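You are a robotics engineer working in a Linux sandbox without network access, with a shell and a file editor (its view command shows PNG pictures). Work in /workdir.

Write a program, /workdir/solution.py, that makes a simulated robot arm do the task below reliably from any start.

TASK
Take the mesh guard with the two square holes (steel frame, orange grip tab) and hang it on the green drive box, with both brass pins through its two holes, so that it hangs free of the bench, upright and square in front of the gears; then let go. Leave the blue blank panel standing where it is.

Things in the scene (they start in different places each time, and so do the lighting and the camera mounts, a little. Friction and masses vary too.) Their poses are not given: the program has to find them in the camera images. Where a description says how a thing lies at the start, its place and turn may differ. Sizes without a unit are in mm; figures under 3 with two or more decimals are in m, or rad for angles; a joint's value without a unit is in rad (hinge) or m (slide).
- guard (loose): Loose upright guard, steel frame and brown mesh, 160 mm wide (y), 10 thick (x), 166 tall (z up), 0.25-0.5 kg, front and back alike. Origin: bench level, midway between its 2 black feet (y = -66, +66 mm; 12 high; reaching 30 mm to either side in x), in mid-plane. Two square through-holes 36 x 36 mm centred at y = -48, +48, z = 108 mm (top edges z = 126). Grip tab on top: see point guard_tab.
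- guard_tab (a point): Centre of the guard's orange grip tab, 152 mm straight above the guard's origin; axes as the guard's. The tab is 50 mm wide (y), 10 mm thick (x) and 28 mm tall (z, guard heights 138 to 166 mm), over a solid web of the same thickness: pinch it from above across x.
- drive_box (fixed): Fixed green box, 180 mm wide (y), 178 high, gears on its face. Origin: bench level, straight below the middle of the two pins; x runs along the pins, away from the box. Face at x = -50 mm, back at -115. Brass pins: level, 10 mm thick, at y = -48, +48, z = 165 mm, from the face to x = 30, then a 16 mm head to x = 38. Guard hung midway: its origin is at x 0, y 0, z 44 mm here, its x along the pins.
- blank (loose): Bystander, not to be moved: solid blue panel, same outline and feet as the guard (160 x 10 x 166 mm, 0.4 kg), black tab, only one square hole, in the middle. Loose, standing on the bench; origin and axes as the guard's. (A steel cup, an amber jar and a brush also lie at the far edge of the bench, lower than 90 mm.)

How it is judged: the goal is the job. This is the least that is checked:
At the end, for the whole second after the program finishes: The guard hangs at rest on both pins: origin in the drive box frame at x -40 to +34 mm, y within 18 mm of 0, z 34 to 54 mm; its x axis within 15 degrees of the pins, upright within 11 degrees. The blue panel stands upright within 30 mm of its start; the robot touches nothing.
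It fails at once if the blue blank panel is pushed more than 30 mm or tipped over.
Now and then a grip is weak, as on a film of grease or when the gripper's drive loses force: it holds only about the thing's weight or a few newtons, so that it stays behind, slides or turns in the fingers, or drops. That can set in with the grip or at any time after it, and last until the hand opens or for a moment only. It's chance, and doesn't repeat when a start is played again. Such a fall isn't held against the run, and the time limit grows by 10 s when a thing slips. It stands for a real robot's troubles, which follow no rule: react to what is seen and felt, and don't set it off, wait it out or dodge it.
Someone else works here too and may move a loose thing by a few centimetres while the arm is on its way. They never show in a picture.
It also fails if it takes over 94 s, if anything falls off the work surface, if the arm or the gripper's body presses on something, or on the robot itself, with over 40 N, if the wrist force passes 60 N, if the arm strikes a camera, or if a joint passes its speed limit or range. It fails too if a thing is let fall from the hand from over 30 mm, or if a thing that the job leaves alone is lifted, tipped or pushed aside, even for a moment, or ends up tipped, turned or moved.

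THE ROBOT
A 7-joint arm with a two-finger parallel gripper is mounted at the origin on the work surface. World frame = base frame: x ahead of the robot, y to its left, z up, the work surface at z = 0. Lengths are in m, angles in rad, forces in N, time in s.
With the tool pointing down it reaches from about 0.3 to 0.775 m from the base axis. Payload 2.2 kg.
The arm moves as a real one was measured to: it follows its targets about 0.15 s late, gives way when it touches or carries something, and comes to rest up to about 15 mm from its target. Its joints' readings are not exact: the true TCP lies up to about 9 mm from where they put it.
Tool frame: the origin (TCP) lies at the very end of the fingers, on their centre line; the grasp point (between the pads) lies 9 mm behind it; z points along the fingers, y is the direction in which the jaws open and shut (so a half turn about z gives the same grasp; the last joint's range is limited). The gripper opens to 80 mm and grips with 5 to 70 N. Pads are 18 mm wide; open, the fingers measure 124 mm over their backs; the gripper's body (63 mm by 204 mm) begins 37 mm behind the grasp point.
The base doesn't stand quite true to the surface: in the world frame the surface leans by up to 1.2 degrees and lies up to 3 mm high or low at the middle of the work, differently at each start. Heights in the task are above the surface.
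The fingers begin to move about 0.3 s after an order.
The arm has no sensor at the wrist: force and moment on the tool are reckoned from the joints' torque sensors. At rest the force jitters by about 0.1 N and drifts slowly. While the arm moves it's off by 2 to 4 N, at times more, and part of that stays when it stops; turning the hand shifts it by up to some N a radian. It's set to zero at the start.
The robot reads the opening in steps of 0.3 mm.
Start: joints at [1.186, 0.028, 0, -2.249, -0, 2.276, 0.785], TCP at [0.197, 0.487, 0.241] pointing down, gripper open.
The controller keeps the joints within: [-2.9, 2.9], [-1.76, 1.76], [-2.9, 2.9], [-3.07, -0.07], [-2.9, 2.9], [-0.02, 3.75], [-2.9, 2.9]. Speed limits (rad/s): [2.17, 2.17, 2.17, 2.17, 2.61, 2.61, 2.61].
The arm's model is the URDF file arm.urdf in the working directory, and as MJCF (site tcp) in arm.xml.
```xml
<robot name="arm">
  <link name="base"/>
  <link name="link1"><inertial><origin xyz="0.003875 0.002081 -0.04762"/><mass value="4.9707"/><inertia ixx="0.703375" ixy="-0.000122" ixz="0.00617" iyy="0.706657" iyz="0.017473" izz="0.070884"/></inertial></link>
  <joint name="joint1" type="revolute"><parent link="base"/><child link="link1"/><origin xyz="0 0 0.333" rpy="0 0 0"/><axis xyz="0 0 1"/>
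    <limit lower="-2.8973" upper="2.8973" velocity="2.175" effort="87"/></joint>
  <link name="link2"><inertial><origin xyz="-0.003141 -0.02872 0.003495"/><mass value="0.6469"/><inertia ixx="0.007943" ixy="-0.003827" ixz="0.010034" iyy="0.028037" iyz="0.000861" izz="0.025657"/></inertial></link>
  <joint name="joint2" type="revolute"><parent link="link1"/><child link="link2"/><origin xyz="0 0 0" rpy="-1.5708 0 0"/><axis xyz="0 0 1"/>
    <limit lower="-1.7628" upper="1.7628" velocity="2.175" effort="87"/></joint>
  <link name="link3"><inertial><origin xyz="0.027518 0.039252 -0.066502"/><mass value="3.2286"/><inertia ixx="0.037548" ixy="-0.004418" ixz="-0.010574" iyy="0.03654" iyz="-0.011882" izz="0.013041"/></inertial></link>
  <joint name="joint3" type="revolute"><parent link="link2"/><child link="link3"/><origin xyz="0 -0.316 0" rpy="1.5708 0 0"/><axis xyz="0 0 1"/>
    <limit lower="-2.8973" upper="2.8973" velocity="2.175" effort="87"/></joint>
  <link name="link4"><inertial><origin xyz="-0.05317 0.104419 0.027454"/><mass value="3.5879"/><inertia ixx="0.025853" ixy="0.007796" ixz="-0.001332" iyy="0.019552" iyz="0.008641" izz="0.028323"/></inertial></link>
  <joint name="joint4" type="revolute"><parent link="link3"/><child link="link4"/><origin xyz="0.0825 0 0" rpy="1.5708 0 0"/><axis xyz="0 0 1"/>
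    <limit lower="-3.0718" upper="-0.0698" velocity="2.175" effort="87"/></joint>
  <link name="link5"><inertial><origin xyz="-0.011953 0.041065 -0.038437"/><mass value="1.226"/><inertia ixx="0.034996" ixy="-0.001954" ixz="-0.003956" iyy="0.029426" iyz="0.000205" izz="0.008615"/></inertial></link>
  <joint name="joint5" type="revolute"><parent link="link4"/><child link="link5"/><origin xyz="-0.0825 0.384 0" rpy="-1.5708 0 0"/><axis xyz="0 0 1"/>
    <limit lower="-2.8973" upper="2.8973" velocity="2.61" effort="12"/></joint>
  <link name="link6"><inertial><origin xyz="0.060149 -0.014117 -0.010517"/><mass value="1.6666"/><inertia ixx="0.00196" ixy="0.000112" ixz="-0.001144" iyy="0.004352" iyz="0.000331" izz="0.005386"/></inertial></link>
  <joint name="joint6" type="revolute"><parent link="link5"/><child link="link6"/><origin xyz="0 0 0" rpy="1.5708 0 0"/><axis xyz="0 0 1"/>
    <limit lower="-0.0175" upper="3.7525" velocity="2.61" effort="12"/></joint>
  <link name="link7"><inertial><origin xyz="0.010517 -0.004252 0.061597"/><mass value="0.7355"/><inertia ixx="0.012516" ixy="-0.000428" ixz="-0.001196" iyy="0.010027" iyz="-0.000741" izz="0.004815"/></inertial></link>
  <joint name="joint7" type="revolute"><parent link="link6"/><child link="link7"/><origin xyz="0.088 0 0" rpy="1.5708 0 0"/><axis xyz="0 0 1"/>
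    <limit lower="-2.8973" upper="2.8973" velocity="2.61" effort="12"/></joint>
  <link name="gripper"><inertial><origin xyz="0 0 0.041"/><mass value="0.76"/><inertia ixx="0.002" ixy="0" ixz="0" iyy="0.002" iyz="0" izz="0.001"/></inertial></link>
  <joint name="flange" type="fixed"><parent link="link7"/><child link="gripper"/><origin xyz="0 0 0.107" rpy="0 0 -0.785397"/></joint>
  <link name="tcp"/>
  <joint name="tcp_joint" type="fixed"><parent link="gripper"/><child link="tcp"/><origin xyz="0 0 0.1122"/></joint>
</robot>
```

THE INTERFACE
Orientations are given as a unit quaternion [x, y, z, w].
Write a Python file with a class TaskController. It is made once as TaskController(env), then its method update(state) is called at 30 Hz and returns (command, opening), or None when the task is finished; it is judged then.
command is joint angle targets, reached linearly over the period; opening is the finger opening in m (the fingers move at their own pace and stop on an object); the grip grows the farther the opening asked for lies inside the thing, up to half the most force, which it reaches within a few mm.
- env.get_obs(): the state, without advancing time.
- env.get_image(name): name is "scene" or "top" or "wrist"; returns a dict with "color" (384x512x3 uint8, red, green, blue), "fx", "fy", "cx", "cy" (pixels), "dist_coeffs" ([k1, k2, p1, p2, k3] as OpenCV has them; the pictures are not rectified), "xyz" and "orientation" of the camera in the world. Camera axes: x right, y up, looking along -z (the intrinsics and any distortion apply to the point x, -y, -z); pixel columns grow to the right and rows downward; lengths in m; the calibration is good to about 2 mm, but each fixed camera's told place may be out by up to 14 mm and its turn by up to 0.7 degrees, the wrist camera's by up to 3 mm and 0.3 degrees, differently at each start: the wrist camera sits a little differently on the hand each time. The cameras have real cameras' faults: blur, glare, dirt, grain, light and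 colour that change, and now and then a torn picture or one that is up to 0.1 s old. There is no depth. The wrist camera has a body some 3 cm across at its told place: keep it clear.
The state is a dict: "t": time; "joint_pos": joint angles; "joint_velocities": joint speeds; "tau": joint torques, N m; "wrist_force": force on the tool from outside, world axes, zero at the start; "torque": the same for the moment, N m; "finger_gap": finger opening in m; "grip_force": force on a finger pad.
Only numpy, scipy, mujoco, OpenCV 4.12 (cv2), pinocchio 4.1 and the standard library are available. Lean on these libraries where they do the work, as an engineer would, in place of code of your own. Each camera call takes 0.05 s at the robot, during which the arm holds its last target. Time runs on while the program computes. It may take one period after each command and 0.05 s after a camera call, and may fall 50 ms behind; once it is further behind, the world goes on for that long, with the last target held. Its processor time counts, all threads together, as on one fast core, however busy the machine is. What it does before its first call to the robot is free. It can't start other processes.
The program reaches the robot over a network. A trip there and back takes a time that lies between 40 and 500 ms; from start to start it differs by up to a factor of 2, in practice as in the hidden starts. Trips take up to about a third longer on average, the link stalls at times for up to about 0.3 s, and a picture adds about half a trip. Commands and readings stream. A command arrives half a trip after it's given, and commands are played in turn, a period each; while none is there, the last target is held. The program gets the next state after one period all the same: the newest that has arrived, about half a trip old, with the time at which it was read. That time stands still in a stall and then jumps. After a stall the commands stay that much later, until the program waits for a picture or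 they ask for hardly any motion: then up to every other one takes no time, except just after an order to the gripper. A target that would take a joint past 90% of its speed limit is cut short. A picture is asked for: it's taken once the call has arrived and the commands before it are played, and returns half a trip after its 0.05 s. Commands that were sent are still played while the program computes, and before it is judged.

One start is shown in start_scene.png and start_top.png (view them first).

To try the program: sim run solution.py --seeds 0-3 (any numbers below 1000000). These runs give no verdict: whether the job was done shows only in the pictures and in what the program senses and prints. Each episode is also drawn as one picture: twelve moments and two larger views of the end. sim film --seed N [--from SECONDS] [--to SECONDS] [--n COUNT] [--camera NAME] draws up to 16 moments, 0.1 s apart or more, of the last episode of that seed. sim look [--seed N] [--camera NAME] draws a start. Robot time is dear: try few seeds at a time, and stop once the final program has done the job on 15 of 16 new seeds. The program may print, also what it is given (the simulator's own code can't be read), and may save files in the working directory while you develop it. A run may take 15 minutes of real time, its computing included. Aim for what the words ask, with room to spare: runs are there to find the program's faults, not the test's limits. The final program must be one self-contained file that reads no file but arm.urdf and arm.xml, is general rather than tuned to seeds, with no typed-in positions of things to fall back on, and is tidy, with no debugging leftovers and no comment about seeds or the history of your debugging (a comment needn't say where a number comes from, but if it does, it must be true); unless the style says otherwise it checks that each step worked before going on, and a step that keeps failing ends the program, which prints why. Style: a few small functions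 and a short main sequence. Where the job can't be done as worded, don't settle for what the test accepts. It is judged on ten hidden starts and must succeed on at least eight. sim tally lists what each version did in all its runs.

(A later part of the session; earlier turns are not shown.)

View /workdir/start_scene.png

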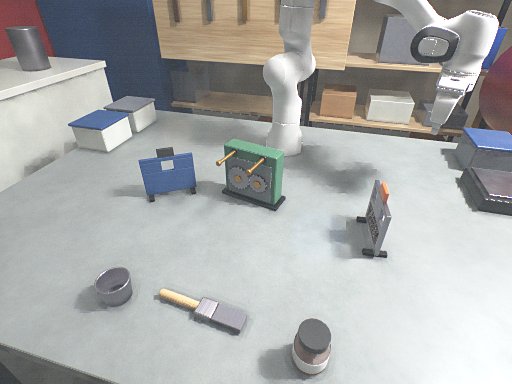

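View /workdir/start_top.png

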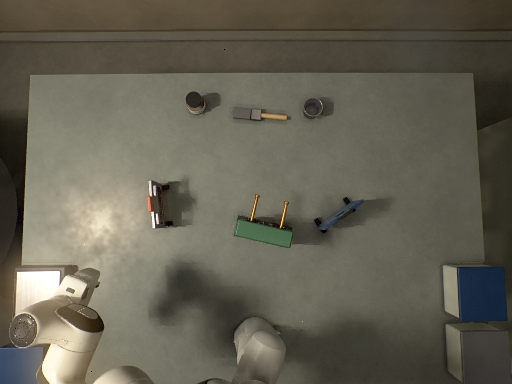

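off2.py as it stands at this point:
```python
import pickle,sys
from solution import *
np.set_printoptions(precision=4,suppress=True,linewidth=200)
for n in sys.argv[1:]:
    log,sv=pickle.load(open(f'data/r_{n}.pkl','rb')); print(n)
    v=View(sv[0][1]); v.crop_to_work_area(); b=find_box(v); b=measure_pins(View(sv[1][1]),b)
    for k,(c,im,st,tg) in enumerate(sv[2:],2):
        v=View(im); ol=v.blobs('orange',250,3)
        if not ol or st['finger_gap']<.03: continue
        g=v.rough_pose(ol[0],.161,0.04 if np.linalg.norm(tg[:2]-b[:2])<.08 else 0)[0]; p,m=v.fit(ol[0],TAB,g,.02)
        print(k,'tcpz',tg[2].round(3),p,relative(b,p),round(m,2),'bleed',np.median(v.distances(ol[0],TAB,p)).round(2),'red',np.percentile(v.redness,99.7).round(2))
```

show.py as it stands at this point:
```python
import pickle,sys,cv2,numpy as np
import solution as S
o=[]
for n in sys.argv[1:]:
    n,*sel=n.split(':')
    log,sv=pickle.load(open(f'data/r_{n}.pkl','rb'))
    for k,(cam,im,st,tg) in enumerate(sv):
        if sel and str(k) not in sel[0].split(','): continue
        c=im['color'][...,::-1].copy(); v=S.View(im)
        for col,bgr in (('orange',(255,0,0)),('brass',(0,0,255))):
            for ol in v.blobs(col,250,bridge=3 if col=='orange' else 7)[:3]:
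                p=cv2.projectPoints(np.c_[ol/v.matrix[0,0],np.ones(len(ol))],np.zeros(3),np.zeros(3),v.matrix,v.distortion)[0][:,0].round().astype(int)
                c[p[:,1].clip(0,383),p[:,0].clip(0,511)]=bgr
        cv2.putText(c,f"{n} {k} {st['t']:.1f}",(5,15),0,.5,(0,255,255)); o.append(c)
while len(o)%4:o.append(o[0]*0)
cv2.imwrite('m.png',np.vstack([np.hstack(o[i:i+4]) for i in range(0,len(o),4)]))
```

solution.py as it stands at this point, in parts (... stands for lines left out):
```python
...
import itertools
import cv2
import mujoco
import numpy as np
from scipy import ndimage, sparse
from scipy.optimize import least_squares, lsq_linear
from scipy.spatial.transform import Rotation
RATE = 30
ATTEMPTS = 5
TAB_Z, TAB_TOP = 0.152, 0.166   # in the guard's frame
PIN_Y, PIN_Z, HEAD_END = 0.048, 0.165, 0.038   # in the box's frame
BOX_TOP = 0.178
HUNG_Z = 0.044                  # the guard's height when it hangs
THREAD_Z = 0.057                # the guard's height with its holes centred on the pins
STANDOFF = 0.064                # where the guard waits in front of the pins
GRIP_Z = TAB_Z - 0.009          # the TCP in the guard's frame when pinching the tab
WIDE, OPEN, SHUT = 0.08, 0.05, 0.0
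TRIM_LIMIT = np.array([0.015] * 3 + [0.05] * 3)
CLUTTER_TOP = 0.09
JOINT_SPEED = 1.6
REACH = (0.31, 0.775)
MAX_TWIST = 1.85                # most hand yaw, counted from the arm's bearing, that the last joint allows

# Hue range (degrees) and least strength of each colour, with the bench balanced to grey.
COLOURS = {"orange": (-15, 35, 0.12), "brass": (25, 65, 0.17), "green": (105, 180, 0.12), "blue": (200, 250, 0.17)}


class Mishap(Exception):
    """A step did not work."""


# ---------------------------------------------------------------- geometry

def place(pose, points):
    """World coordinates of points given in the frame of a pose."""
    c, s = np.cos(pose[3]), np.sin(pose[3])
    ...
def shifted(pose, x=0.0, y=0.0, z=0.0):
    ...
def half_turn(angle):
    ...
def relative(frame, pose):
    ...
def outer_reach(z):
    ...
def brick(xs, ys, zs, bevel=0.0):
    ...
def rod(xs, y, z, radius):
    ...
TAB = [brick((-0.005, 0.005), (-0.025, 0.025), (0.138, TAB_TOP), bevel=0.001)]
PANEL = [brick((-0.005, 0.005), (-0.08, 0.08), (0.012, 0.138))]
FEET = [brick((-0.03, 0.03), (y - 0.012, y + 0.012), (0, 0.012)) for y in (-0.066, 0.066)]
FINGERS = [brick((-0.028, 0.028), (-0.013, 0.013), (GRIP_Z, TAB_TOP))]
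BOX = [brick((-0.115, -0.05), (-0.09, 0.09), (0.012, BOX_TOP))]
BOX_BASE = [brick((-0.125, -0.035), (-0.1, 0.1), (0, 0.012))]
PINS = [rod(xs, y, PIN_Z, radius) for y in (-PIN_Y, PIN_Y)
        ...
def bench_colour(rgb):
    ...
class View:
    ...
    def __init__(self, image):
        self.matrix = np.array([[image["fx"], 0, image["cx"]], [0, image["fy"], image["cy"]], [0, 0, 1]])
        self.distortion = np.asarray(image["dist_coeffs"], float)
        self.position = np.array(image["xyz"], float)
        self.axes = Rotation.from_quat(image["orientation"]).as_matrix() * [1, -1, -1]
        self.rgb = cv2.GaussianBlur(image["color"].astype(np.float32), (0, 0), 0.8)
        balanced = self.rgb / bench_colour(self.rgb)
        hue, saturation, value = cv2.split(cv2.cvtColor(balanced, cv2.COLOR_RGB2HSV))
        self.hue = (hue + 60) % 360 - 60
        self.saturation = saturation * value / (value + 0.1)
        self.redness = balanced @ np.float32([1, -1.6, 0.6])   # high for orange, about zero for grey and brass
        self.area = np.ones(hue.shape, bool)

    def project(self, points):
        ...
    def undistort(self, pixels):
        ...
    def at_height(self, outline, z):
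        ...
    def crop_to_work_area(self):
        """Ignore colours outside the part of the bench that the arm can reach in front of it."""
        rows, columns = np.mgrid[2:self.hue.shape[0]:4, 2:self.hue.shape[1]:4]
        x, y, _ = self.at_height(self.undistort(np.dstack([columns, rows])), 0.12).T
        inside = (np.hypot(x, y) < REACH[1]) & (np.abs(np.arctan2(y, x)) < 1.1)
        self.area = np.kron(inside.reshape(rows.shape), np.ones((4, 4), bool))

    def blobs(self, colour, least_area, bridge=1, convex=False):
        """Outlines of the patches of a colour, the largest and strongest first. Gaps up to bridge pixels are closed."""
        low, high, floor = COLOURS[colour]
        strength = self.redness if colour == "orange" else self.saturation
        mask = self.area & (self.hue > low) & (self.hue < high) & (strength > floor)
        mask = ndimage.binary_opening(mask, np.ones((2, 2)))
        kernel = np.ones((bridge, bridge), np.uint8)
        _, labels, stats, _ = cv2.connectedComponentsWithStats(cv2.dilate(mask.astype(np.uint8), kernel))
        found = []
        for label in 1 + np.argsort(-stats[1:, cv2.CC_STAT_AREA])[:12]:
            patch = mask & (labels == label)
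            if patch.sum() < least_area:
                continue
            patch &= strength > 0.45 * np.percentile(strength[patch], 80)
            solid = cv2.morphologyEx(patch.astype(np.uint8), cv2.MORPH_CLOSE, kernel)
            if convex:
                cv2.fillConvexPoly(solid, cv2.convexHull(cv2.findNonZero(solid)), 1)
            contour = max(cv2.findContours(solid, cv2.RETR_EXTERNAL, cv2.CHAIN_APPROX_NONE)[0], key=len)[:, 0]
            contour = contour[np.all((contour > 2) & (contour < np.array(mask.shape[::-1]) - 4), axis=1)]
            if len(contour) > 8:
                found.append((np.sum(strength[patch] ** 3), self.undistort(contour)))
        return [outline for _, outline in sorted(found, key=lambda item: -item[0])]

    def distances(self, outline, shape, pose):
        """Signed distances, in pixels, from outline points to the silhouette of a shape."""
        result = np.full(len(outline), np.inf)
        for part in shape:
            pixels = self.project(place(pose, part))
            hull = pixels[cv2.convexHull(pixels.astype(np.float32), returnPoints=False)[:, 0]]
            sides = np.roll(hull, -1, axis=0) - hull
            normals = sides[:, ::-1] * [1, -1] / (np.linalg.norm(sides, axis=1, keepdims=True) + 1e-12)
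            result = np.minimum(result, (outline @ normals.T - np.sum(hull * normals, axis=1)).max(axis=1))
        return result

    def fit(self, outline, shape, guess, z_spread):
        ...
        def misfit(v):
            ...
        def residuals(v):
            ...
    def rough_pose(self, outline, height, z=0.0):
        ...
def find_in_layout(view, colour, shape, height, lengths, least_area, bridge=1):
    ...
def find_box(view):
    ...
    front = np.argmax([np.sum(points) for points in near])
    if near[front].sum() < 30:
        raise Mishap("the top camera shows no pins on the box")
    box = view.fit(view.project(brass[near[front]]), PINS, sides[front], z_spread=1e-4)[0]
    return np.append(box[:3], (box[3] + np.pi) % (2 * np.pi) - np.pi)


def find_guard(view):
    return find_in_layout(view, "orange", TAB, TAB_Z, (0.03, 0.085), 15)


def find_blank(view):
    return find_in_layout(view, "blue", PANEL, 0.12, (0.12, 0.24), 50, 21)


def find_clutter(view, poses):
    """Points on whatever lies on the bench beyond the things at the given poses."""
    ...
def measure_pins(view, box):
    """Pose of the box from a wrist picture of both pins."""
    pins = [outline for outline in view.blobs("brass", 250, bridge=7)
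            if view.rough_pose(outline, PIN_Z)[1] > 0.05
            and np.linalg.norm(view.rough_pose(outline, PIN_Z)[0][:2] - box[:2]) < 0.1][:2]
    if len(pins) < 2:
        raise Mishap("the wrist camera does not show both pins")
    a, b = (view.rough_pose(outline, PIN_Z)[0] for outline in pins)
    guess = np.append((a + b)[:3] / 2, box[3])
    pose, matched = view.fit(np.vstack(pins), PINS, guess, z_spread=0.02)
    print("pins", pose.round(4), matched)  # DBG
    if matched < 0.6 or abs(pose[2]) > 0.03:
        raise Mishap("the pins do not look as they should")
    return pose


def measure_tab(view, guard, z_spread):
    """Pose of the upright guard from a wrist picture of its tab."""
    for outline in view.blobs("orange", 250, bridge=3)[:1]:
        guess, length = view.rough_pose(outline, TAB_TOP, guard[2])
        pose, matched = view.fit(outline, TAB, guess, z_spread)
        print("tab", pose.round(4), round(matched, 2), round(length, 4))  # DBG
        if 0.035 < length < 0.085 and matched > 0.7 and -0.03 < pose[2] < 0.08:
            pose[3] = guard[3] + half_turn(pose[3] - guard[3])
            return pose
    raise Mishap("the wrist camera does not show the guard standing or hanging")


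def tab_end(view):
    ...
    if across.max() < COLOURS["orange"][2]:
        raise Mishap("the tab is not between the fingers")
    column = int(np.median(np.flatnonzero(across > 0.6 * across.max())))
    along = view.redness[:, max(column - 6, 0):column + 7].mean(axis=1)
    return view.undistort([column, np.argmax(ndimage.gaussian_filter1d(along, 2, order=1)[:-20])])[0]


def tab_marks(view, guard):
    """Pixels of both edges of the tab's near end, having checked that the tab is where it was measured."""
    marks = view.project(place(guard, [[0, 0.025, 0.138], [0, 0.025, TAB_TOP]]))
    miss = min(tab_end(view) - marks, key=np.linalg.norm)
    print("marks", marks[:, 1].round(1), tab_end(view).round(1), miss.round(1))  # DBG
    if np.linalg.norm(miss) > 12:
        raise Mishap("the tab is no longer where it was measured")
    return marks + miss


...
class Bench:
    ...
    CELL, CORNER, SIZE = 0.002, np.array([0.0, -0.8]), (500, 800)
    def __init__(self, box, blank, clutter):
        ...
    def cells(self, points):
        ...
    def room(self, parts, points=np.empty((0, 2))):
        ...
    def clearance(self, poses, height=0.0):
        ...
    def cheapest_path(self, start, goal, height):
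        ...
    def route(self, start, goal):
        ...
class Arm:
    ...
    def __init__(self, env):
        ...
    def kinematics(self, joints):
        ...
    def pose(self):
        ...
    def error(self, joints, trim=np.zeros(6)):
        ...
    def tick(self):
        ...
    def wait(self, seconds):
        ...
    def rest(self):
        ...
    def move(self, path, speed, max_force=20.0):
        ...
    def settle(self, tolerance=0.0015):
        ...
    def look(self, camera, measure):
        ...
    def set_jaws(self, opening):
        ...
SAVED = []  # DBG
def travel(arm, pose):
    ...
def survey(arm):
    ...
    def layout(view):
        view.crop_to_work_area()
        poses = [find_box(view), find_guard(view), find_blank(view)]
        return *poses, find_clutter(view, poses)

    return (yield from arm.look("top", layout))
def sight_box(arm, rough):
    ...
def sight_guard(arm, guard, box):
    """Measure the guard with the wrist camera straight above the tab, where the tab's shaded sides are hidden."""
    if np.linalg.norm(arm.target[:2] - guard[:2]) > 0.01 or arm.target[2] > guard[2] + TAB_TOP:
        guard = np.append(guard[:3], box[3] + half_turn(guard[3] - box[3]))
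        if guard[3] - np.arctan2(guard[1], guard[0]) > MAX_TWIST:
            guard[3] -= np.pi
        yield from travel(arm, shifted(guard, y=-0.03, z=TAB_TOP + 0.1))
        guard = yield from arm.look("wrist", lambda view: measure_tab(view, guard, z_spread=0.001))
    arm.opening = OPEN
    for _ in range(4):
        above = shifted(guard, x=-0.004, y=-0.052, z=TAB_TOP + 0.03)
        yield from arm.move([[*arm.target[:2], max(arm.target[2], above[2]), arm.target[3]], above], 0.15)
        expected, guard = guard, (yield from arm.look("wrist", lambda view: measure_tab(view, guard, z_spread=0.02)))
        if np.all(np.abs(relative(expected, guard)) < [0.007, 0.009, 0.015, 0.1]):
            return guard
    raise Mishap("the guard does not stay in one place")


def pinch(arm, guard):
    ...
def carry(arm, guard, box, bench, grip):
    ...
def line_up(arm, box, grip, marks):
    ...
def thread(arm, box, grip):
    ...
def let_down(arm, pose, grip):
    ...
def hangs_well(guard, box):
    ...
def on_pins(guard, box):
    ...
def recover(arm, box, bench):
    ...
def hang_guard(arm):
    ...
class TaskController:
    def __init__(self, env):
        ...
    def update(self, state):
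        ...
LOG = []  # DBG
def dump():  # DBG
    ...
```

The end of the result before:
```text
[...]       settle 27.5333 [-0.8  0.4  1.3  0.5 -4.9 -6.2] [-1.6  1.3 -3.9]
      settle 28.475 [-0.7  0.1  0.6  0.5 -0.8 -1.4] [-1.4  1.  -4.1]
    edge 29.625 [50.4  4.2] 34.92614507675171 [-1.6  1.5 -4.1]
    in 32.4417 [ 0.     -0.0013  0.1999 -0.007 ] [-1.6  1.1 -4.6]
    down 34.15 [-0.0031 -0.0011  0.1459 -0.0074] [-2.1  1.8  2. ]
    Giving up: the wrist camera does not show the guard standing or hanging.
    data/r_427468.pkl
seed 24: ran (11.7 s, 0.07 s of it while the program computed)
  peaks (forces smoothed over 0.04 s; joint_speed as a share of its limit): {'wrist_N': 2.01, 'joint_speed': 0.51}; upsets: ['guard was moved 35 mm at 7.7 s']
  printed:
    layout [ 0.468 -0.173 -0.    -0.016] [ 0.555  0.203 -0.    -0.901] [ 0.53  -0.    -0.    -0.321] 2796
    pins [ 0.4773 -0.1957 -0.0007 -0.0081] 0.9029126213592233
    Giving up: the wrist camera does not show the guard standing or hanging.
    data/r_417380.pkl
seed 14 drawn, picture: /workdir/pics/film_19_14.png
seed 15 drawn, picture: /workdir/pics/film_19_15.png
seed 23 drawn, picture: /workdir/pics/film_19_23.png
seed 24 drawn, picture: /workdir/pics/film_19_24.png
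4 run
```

```bash
cd /workdir; python3 off2.py 427468 417380 422127; python3 show.py 427468:1,2,3,4,5,6,7 417380:1,2,3 422127:3,4
```

View /workdir/m.png

```text
427468
pins [ 0.6185 -0.2562  0.0133 -0.2875] 0.888235294117647
2 tcpz 0.266 [ 0.5745  0.3714  0.0027 -1.2548] [-0.2201  0.5894 -0.0106 -0.9673] 1.0 bleed 0.83 red 0.24
3 tcpz 0.198 [ 0.5739  0.373   0.0075 -1.253 ] [-0.2211  0.5907 -0.0059 -0.9655] 0.88 bleed -0.44 red 0.28
4 tcpz 0.15 [ 0.5683  0.3723 -0.0033 -1.2519] [-0.2263  0.5884 -0.0166 -0.9644] 1.0 bleed -0.28 red 0.31
6 tcpz 0.253 [ 0.6165 -0.2575  0.0536 -0.3033] [-0.0015 -0.0019  0.0402 -0.0159] 0.7 bleed -0.66 red 0.19
7 tcpz 0.253 [ 0.6165 -0.2573  0.0541 -0.3037] [-0.0016 -0.0017  0.0408 -0.0163] 0.69 bleed -0.68 red 0.19
8 tcpz 0.253 [ 0.6165 -0.2575  0.0537 -0.303 ] [-0.0015 -0.0018  0.0404 -0.0155] 0.64 bleed -0.73 red 0.19
417380
pins [ 0.4773 -0.1957 -0.0007 -0.0081] 0.9029126213592233
2 tcpz 0.266 [ 0.5453  0.1591  0.0018 -0.9281] [ 0.065   0.3553  0.0026 -0.92  ] 0.65 bleed -0.74 red 0.13
3 tcpz 0.266 [ 0.5493  0.1614 -0.0039 -0.9283] [ 0.0691  0.3577 -0.0031 -0.9202] 0.65 bleed -0.3 red 0.13
4 tcpz 0.266 [ 0.5491  0.1612 -0.005  -0.9267] [ 0.0689  0.3575 -0.0043 -0.9186] 0.65 bleed -0.31 red 0.13
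422127
pins [ 0.5813 -0.3438 -0.0016 -0.3326] 0.9554794520547946
2 tcpz 0.266 [ 0.4746  0.0283 -0.0009  1.4098] [-0.2224  0.3169  0.0007 -1.3992] 1.0 bleed -0.19 red 0.55
3 tcpz 0.196 [0.4748 0.0302 0.0005 1.4123] [-0.2228  0.3187  0.0021 -1.3966] 1.0 bleed 0.12 red 0.57
4 tcpz 0.143 [0.4737 0.0311 0.0013 1.4323] [-0.2241  0.3193  0.0029 -1.3767] 0.88 bleed -1.44 red 0.54
6 tcpz 0.238 [ 0.576  -0.3419  0.0434 -0.3376] [-0.0056  0.0001  0.045  -0.005 ] 1.0 bleed -1.56 red 0.54
```

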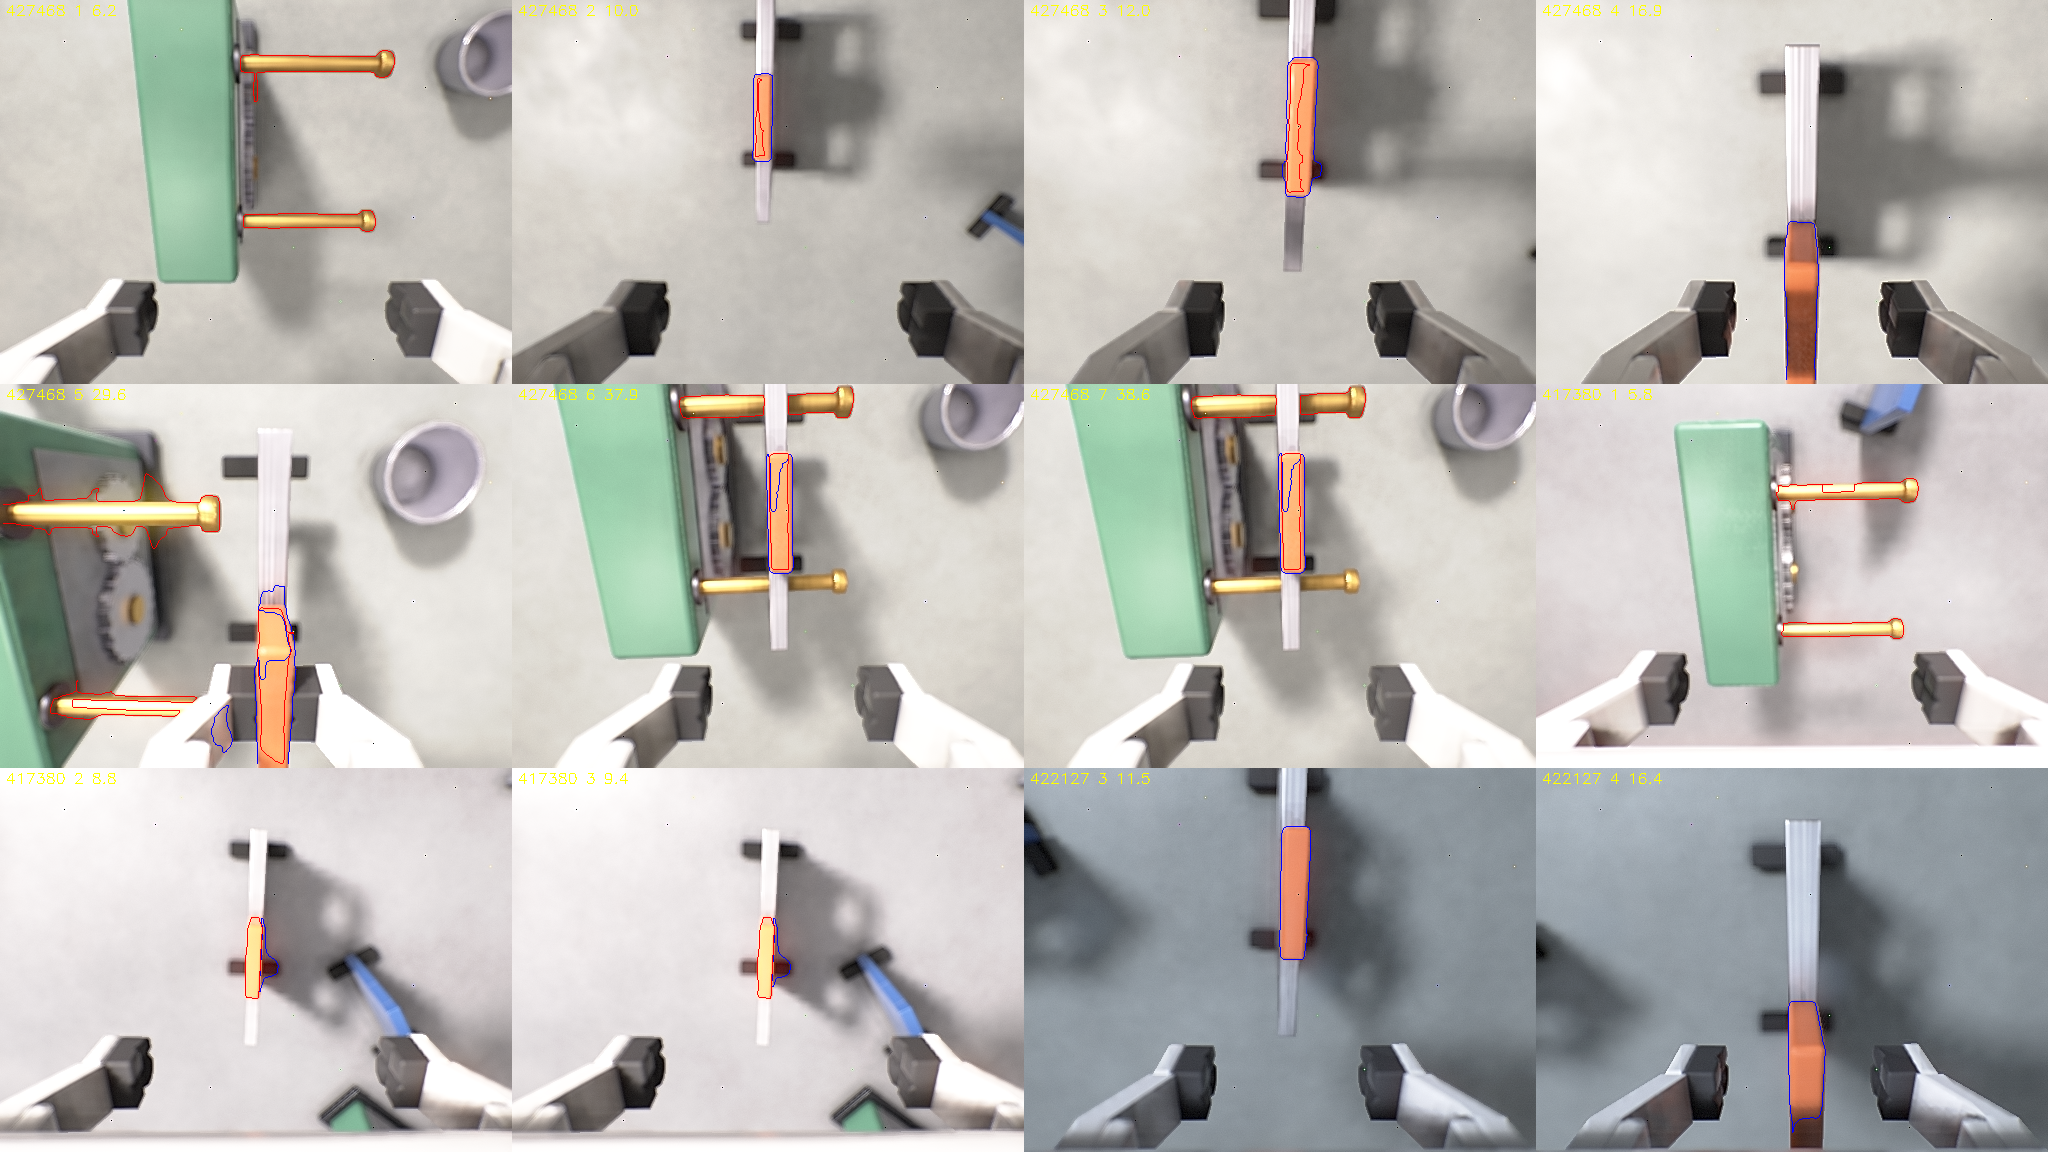

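```bash
cd /workdir; python3 - <<'E'
s=open('solution.py').read()
def rep(a,b):
    global s
    assert a in s,a
    s=s.replace(a,b)
def between(a,b,new):
    global s
    i=s.index(a); j=s.index(b,i); s=s[:i]+new+s[j:]
between("# Hue range","class Mishap",'''# Hue range (degrees) and least strength of each colour, with the bench balanced to grey.
# Orange reaches into the brass range because bright light turns the tab yellow.
COLOURS = {"orange": (-15, 55, 0.15), "brass": (25, 65, 0.15), "green": (105, 180, 0.11), "blue": (200, 250, 0.15)}
SOFT=0.3  # DBG


''')
between("        balanced = self.rgb","        self.area = np.ones",'''        hue, saturation, value = cv2.split(cv2.cvtColor(self.rgb / bench_colour(self.rgb), cv2.COLOR_RGB2HSV))
        self.hue = (hue + 60) % 360 - 60
        self.saturation = saturation * value / (value + SOFT)    # played down where it is dark and noisy
''')
between("    def blobs(","    def distances",'''    def strength(self, colour):
        low, high, _ = COLOURS[colour]
        return self.saturation * (self.area & (self.hue > low) & (self.hue < high))

    def blobs(self, colour, least_area, bridge=1, least_rows=2, convex=False):
        """Outlines of the patches of a colour, the largest, strongest and reddest first.

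        Gaps of up to bridge pixels are closed; parts less than least_rows tall are cut off.
        """
        _, high, floor = COLOURS[colour]
        strength = self.strength(colour)
        mask = ndimage.binary_opening(strength > floor, np.ones((2, 2)))
        kernel = np.ones((bridge, bridge), np.uint8)
        _, labels, stats, _ = cv2.connectedComponentsWithStats(cv2.dilate(mask.astype(np.uint8), kernel))
        found = []
        for label in 1 + np.argsort(-stats[1:, cv2.CC_STAT_AREA])[:12]:
            patch = mask & (labels == label)
            patch &= strength > 0.5 * np.percentile(strength[patch], 80)
            solid = cv2.morphologyEx(patch.astype(np.uint8), cv2.MORPH_CLOSE, kernel)
            solid = cv2.morphologyEx(solid, cv2.MORPH_OPEN, np.ones((least_rows, 1), np.uint8))
            if solid.sum() < least_area:
                continue
            if convex:
                cv2.fillConvexPoly(solid, cv2.convexHull(cv2.findNonZero(solid)), 1)
            contour = max(cv2.findContours(solid, cv2.RETR_EXTERNAL, cv2.CHAIN_APPROX_NONE)[0], key=len)[:, 0]
            contour = contour[np.all((contour > 2) & (contour < np.array(mask.shape[::-1]) - 4), axis=1)]
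            if len(contour) > 8:
                found.append((np.sum((strength[patch] * (high - self.hue[patch])) ** 3), self.undistort(contour)))
        return [outline for _, outline in sorted(found, key=lambda item: -item[0])]

''')
rep("least_rows=2,","least_rows=1,")
between("def find_guard(","def find_blank",'''def find_guard(top, scene, box):
    """Pose of the guard from an orange patch in the top picture that the scene camera sees at the tab's height too."""
    patches = [outline.mean(axis=0) for outline in scene.blobs("orange", 25)]
    for outline in top.blobs("orange", 15):
        outline = outline[top.distances(outline, PINS, box) > 2]
        if len(outline) > 15:
            pose, length = top.rough_pose(outline, TAB_Z)
            spot = scene.project(place(pose, [[0, 0, TAB_Z]]))
            if 0.03 < length < 0.085 and any(np.linalg.norm(patch - spot) < 25 for patch in patches):
                return top.fit(outline, TAB, pose, z_spread=1e-4)[0]
    raise Mishap("the fixed cameras do not show the guard's tab")


''')
between("    pins = [outline for","    guess = np.append((a",'''    pins = []
    for outline in view.blobs("brass", 250, bridge=9):
        pose, length = view.rough_pose(outline, PIN_Z)
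        x, y, _, turn = relative(box, pose)
        if length > 0.06 and abs(x) < 0.05 and abs(y) < 0.1 and abs(turn) > 1.2:
            pins.append((pose, outline))
    if len(pins) != 2:
        raise Mishap("the wrist camera does not show both pins")
    (a, b), outlines = zip(*pins)
''')
rep("np.vstack(pins), PINS","np.vstack(outlines), PINS")
between("def measure_tab(","def tab_marks",'''def measure_tab(view, guard, close):
    """Pose of the upright guard from a wrist picture of its tab. Only a close, lined-up picture gives its height."""
    fits = []
    for outline in view.blobs("orange", 400, bridge=3, least_rows=41 if close else 1)[:3]:
        guess, length = view.rough_pose(outline, TAB_TOP, guard[2])
        if 0.035 < length < 0.085:
            pose, matched = view.fit(outline, TAB, guess, z_spread=0.02 if close else 0.001)
            print("tab", pose.round(4), round(matched, 2), round(length, 4))  # DBG
            if matched > 0.65 and -0.03 < pose[2] < 0.08:
                return np.append(pose[:3], guard[3] + half_turn(pose[3] - guard[3]))
    raise Mishap("the wrist camera does not show the guard standing or hanging")


def tab_end(view):
    """Pixel of the near end of the tab between the fingers: its upper or its lower edge, as the light falls."""
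    orange = view.strength("orange")
    across = ndimage.uniform_filter1d(orange[240:300].mean(axis=0), 25)
    if across.max() < COLOURS["orange"][2]:
        raise Mishap("the tab is not between the fingers")
    column = int(np.median(np.flatnonzero(across > 0.8 * across.max())))
    along = orange[:300, max(column - 6, 0):column + 7].mean(axis=1)
    return view.undistort([column, np.argmax(ndimage.gaussian_filter1d(along, 2, order=1))])[0]


''')
rep("    fits = []\n","")
rep("guard, z_spread=0.001)","guard, close=False)")
rep("measure_tab(view, guard, z_spread=0.02)","measure_tab(view, guard, close=True)")
rep('''        poses = [find_box(view), find_guard(view), find_blank(view)]
        return *poses, find_clutter(view, poses)

''','''        box = find_box(view)
        poses = [box, find_guard(view, scene, box), find_blank(view)]
        return *poses, find_clutter(view, poses)

    scene = yield from arm.look("scene", lambda view: view)
''')
rep('''    scene = yield from arm.look("scene", lambda view: view)
''','''    scene = yield from arm.look("scene", lambda view: view)
    scene.crop_to_work_area()
''')
rep('''        x, y, _ = self.at_height(self.undistort(np.dstack([columns, rows])), 0.12).T''','''        x, y, _ = self.at_height(self.undistort(np.dstack([columns, rows])), 0.14).T''')
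open('solution.py','w').write(s)
E
cat > off2.py <<'E'
import pickle,sys,glob,builtins
import solution as S
from solution import *
np.set_printoptions(precision=1,suppress=True,linewidth=250)
S.print=lambda *a:None
for S.SOFT in map(float,sys.argv[1:]):
  print(S.SOFT)
  for n in sorted(glob.glob('data/r_*')):
    log,sv=pickle.load(open(n,'rb')); sv=[x for x in sv if x[0]!='scene']; o=n[7:13]+' '
    v=View(sv[0][1]); v.crop_to_work_area(); b=find_box(v)
    try: b=measure_pins(View(sv[1][1]),b)
    except Mishap as e: print(o,e); continue
    for k,(c,im,st,tg) in enumerate(sv[2:9],2):
        if c!='wrist': continue
        v=View(im); hung=np.linalg.norm(tg[:2]-b[:2])<.06; z=b[2]+.044*hung; h=tg[2]-z
        try:
          if st['finger_gap']<.03 or h<.16: o+=' end%.0f'%tab_end(v)[1]
          else:
            g=measure_tab(v,np.r_[tg[:2],z,tg[3]],h<.23); ol=v.blobs('orange',400,3,41 if h<.23 else 1)[0]; d=v.distances(ol,TAB,g)
            o+=' %s[z%.1f b%.1f m%.2f]'%('H' if hung else 'c' if h<.23 else 'f',(g[2]-z)*1e3,np.median(d),np.mean(abs(d-np.median(d))<2))
        except Mishap as e: o+=' FAIL%d'%k
    print(o)
E
python3 off2.py 0.15 0.4 0.8
```

```text
0.15
407545  the wrist camera does not show both pins
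415892  f[z-0.5 b-1.6 m1.00] c[z-2.6 b-0.7 m0.98] end35 end36 end36 H[z0.2 b-0.5 m0.99]
417380  f[z-9.3 b1.6 m0.65] f[z-9.3 b1.5 m0.66] f[z-9.4 b1.5 m0.65]
422127  f[z-6.9 b0.7 m0.83] c[z0.9 b0.5 m1.00] end44 end44 H[z-1.0 b-0.9 m1.00]
424670  f[z12.6 b-0.9 m1.00] c[z17.4 b-3.9 m0.95] c[z12.1 b-1.4 m1.00] end38 end39 end39 H[z-1.9 b-0.5 m1.00]
425302  f[z-9.7 b0.0 m1.00] c[z-2.7 b-0.5 m1.00] end39 end40 H[z1.0 b-1.8 m0.99]
427468  f[z-12.5 b0.0 m1.00] c[z-7.0 b-1.2 m0.89] end33 end33 H[z-1.6 b-0.9 m1.00] H[z-1.6 b-0.9 m1.00] H[z-1.6 b-0.9 m1.00]
428345  f[z-11.9 b0.6 m0.96] c[z-2.0 b-0.9 m1.00] end39 end40 H[z-2.1 b-0.4 m1.00]
431735  f[z-13.0 b0.5 m0.84] c[z-1.8 b-1.5 m1.00] end37 end37 H[z14.9 b-2.4 m0.94]
433160  f[z-5.1 b-0.4 m0.99] c[z0.1 b-1.2 m1.00] end36 end37 H[z17.0 b-2.9 m0.94]
447474  f[z-13.0 b-0.5 m0.96] c[z-3.5 b-2.0 m0.90] c[z-6.0 b-0.8 m0.96] end38 end38 H[z1.2 b-2.3 m0.99]
466527  f[z-9.2 b-0.9 m1.00] c[z-2.1 b-1.4 m1.00] end38 end38 H[z15.4 b-1.8 m0.94]
0.4
407545  the wrist camera does not show both pins
415892  f[z-0.8 b-1.7 m0.99] c[z-3.1 b-0.8 m0.99] end35 end36 end36 H[z-0.8 b-0.6 m1.00]
417380  f[z-7.6 b1.2 m0.71] f[z-9.4 b1.5 m0.69] f[z-9.2 b1.5 m0.70]
422127  f[z-6.7 b0.6 m1.00] c[z1.1 b0.3 m1.00] end44 end44 H[z-1.2 b-0.9 m1.00]
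424670  f[z12.3 b-1.1 m1.00] c[z17.1 b-3.9 m0.95] c[z11.7 b-1.4 m1.00] end38 end39 end39 H[z-2.5 b-0.6 m1.00]
425302  f[z-8.7 b-0.2 m1.00] c[z-2.4 b-0.8 m1.00] end39 end40 H[z0.7 b-2.0 m1.00]
427468  f[z-12.0 b-0.1 m1.00] c[z-6.9 b-1.3 m0.91] end33 end33 H[z-1.7 b-0.9 m1.00] H[z-1.7 b-0.9 m1.00] H[z-1.8 b-0.9 m1.00]
428345  f[z-12.3 b0.4 m0.99] c[z-2.1 b-1.0 m1.00] end39 end40 H[z-2.4 b-0.4 m1.00]
431735  f[z-15.2 b0.4 m1.00] c[z-2.0 b-1.6 m1.00] end37 end37 H[z14.3 b-2.6 m0.94]
433160  f[z-5.8 b-0.4 m1.00] c[z-0.0 b-1.1 m1.00] end36 end37 H[z-2.5 b-0.8 m1.00]
447474  f[z-11.7 b-0.7 m1.00] c[z-3.5 b-2.0 m0.91] c[z-5.8 b-1.0 m0.96] end38 end38 H[z0.9 b-2.2 m0.99]
466527  f[z-8.1 b-1.0 m1.00] c[z-1.9 b-1.6 m1.00] end38 end38 H[z14.5 b-2.0 m0.94]
0.8
Traceback (most recent call last):
  File "/workdir/off2.py", line 10, in <module>
    v=View(sv[0][1]); v.crop_to_work_area(); b=find_box(v)
                                               ~~~~~~~~^^^
  File "/workdir/solution.py", line 217, in find_box
    centre = find_in_layout(view, "green", [BOX[0] - BOX[0].mean(0) * [1, 0, 0]], BOX_TOP, (0.14, 0.27), 300, 3)
  File "/workdir/solution.py", line 212, in find_in_layout
    raise Mishap(f"the top camera shows nothing {colour} of the right size")
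solution.Mishap: the top camera shows nothing green of the right size
```

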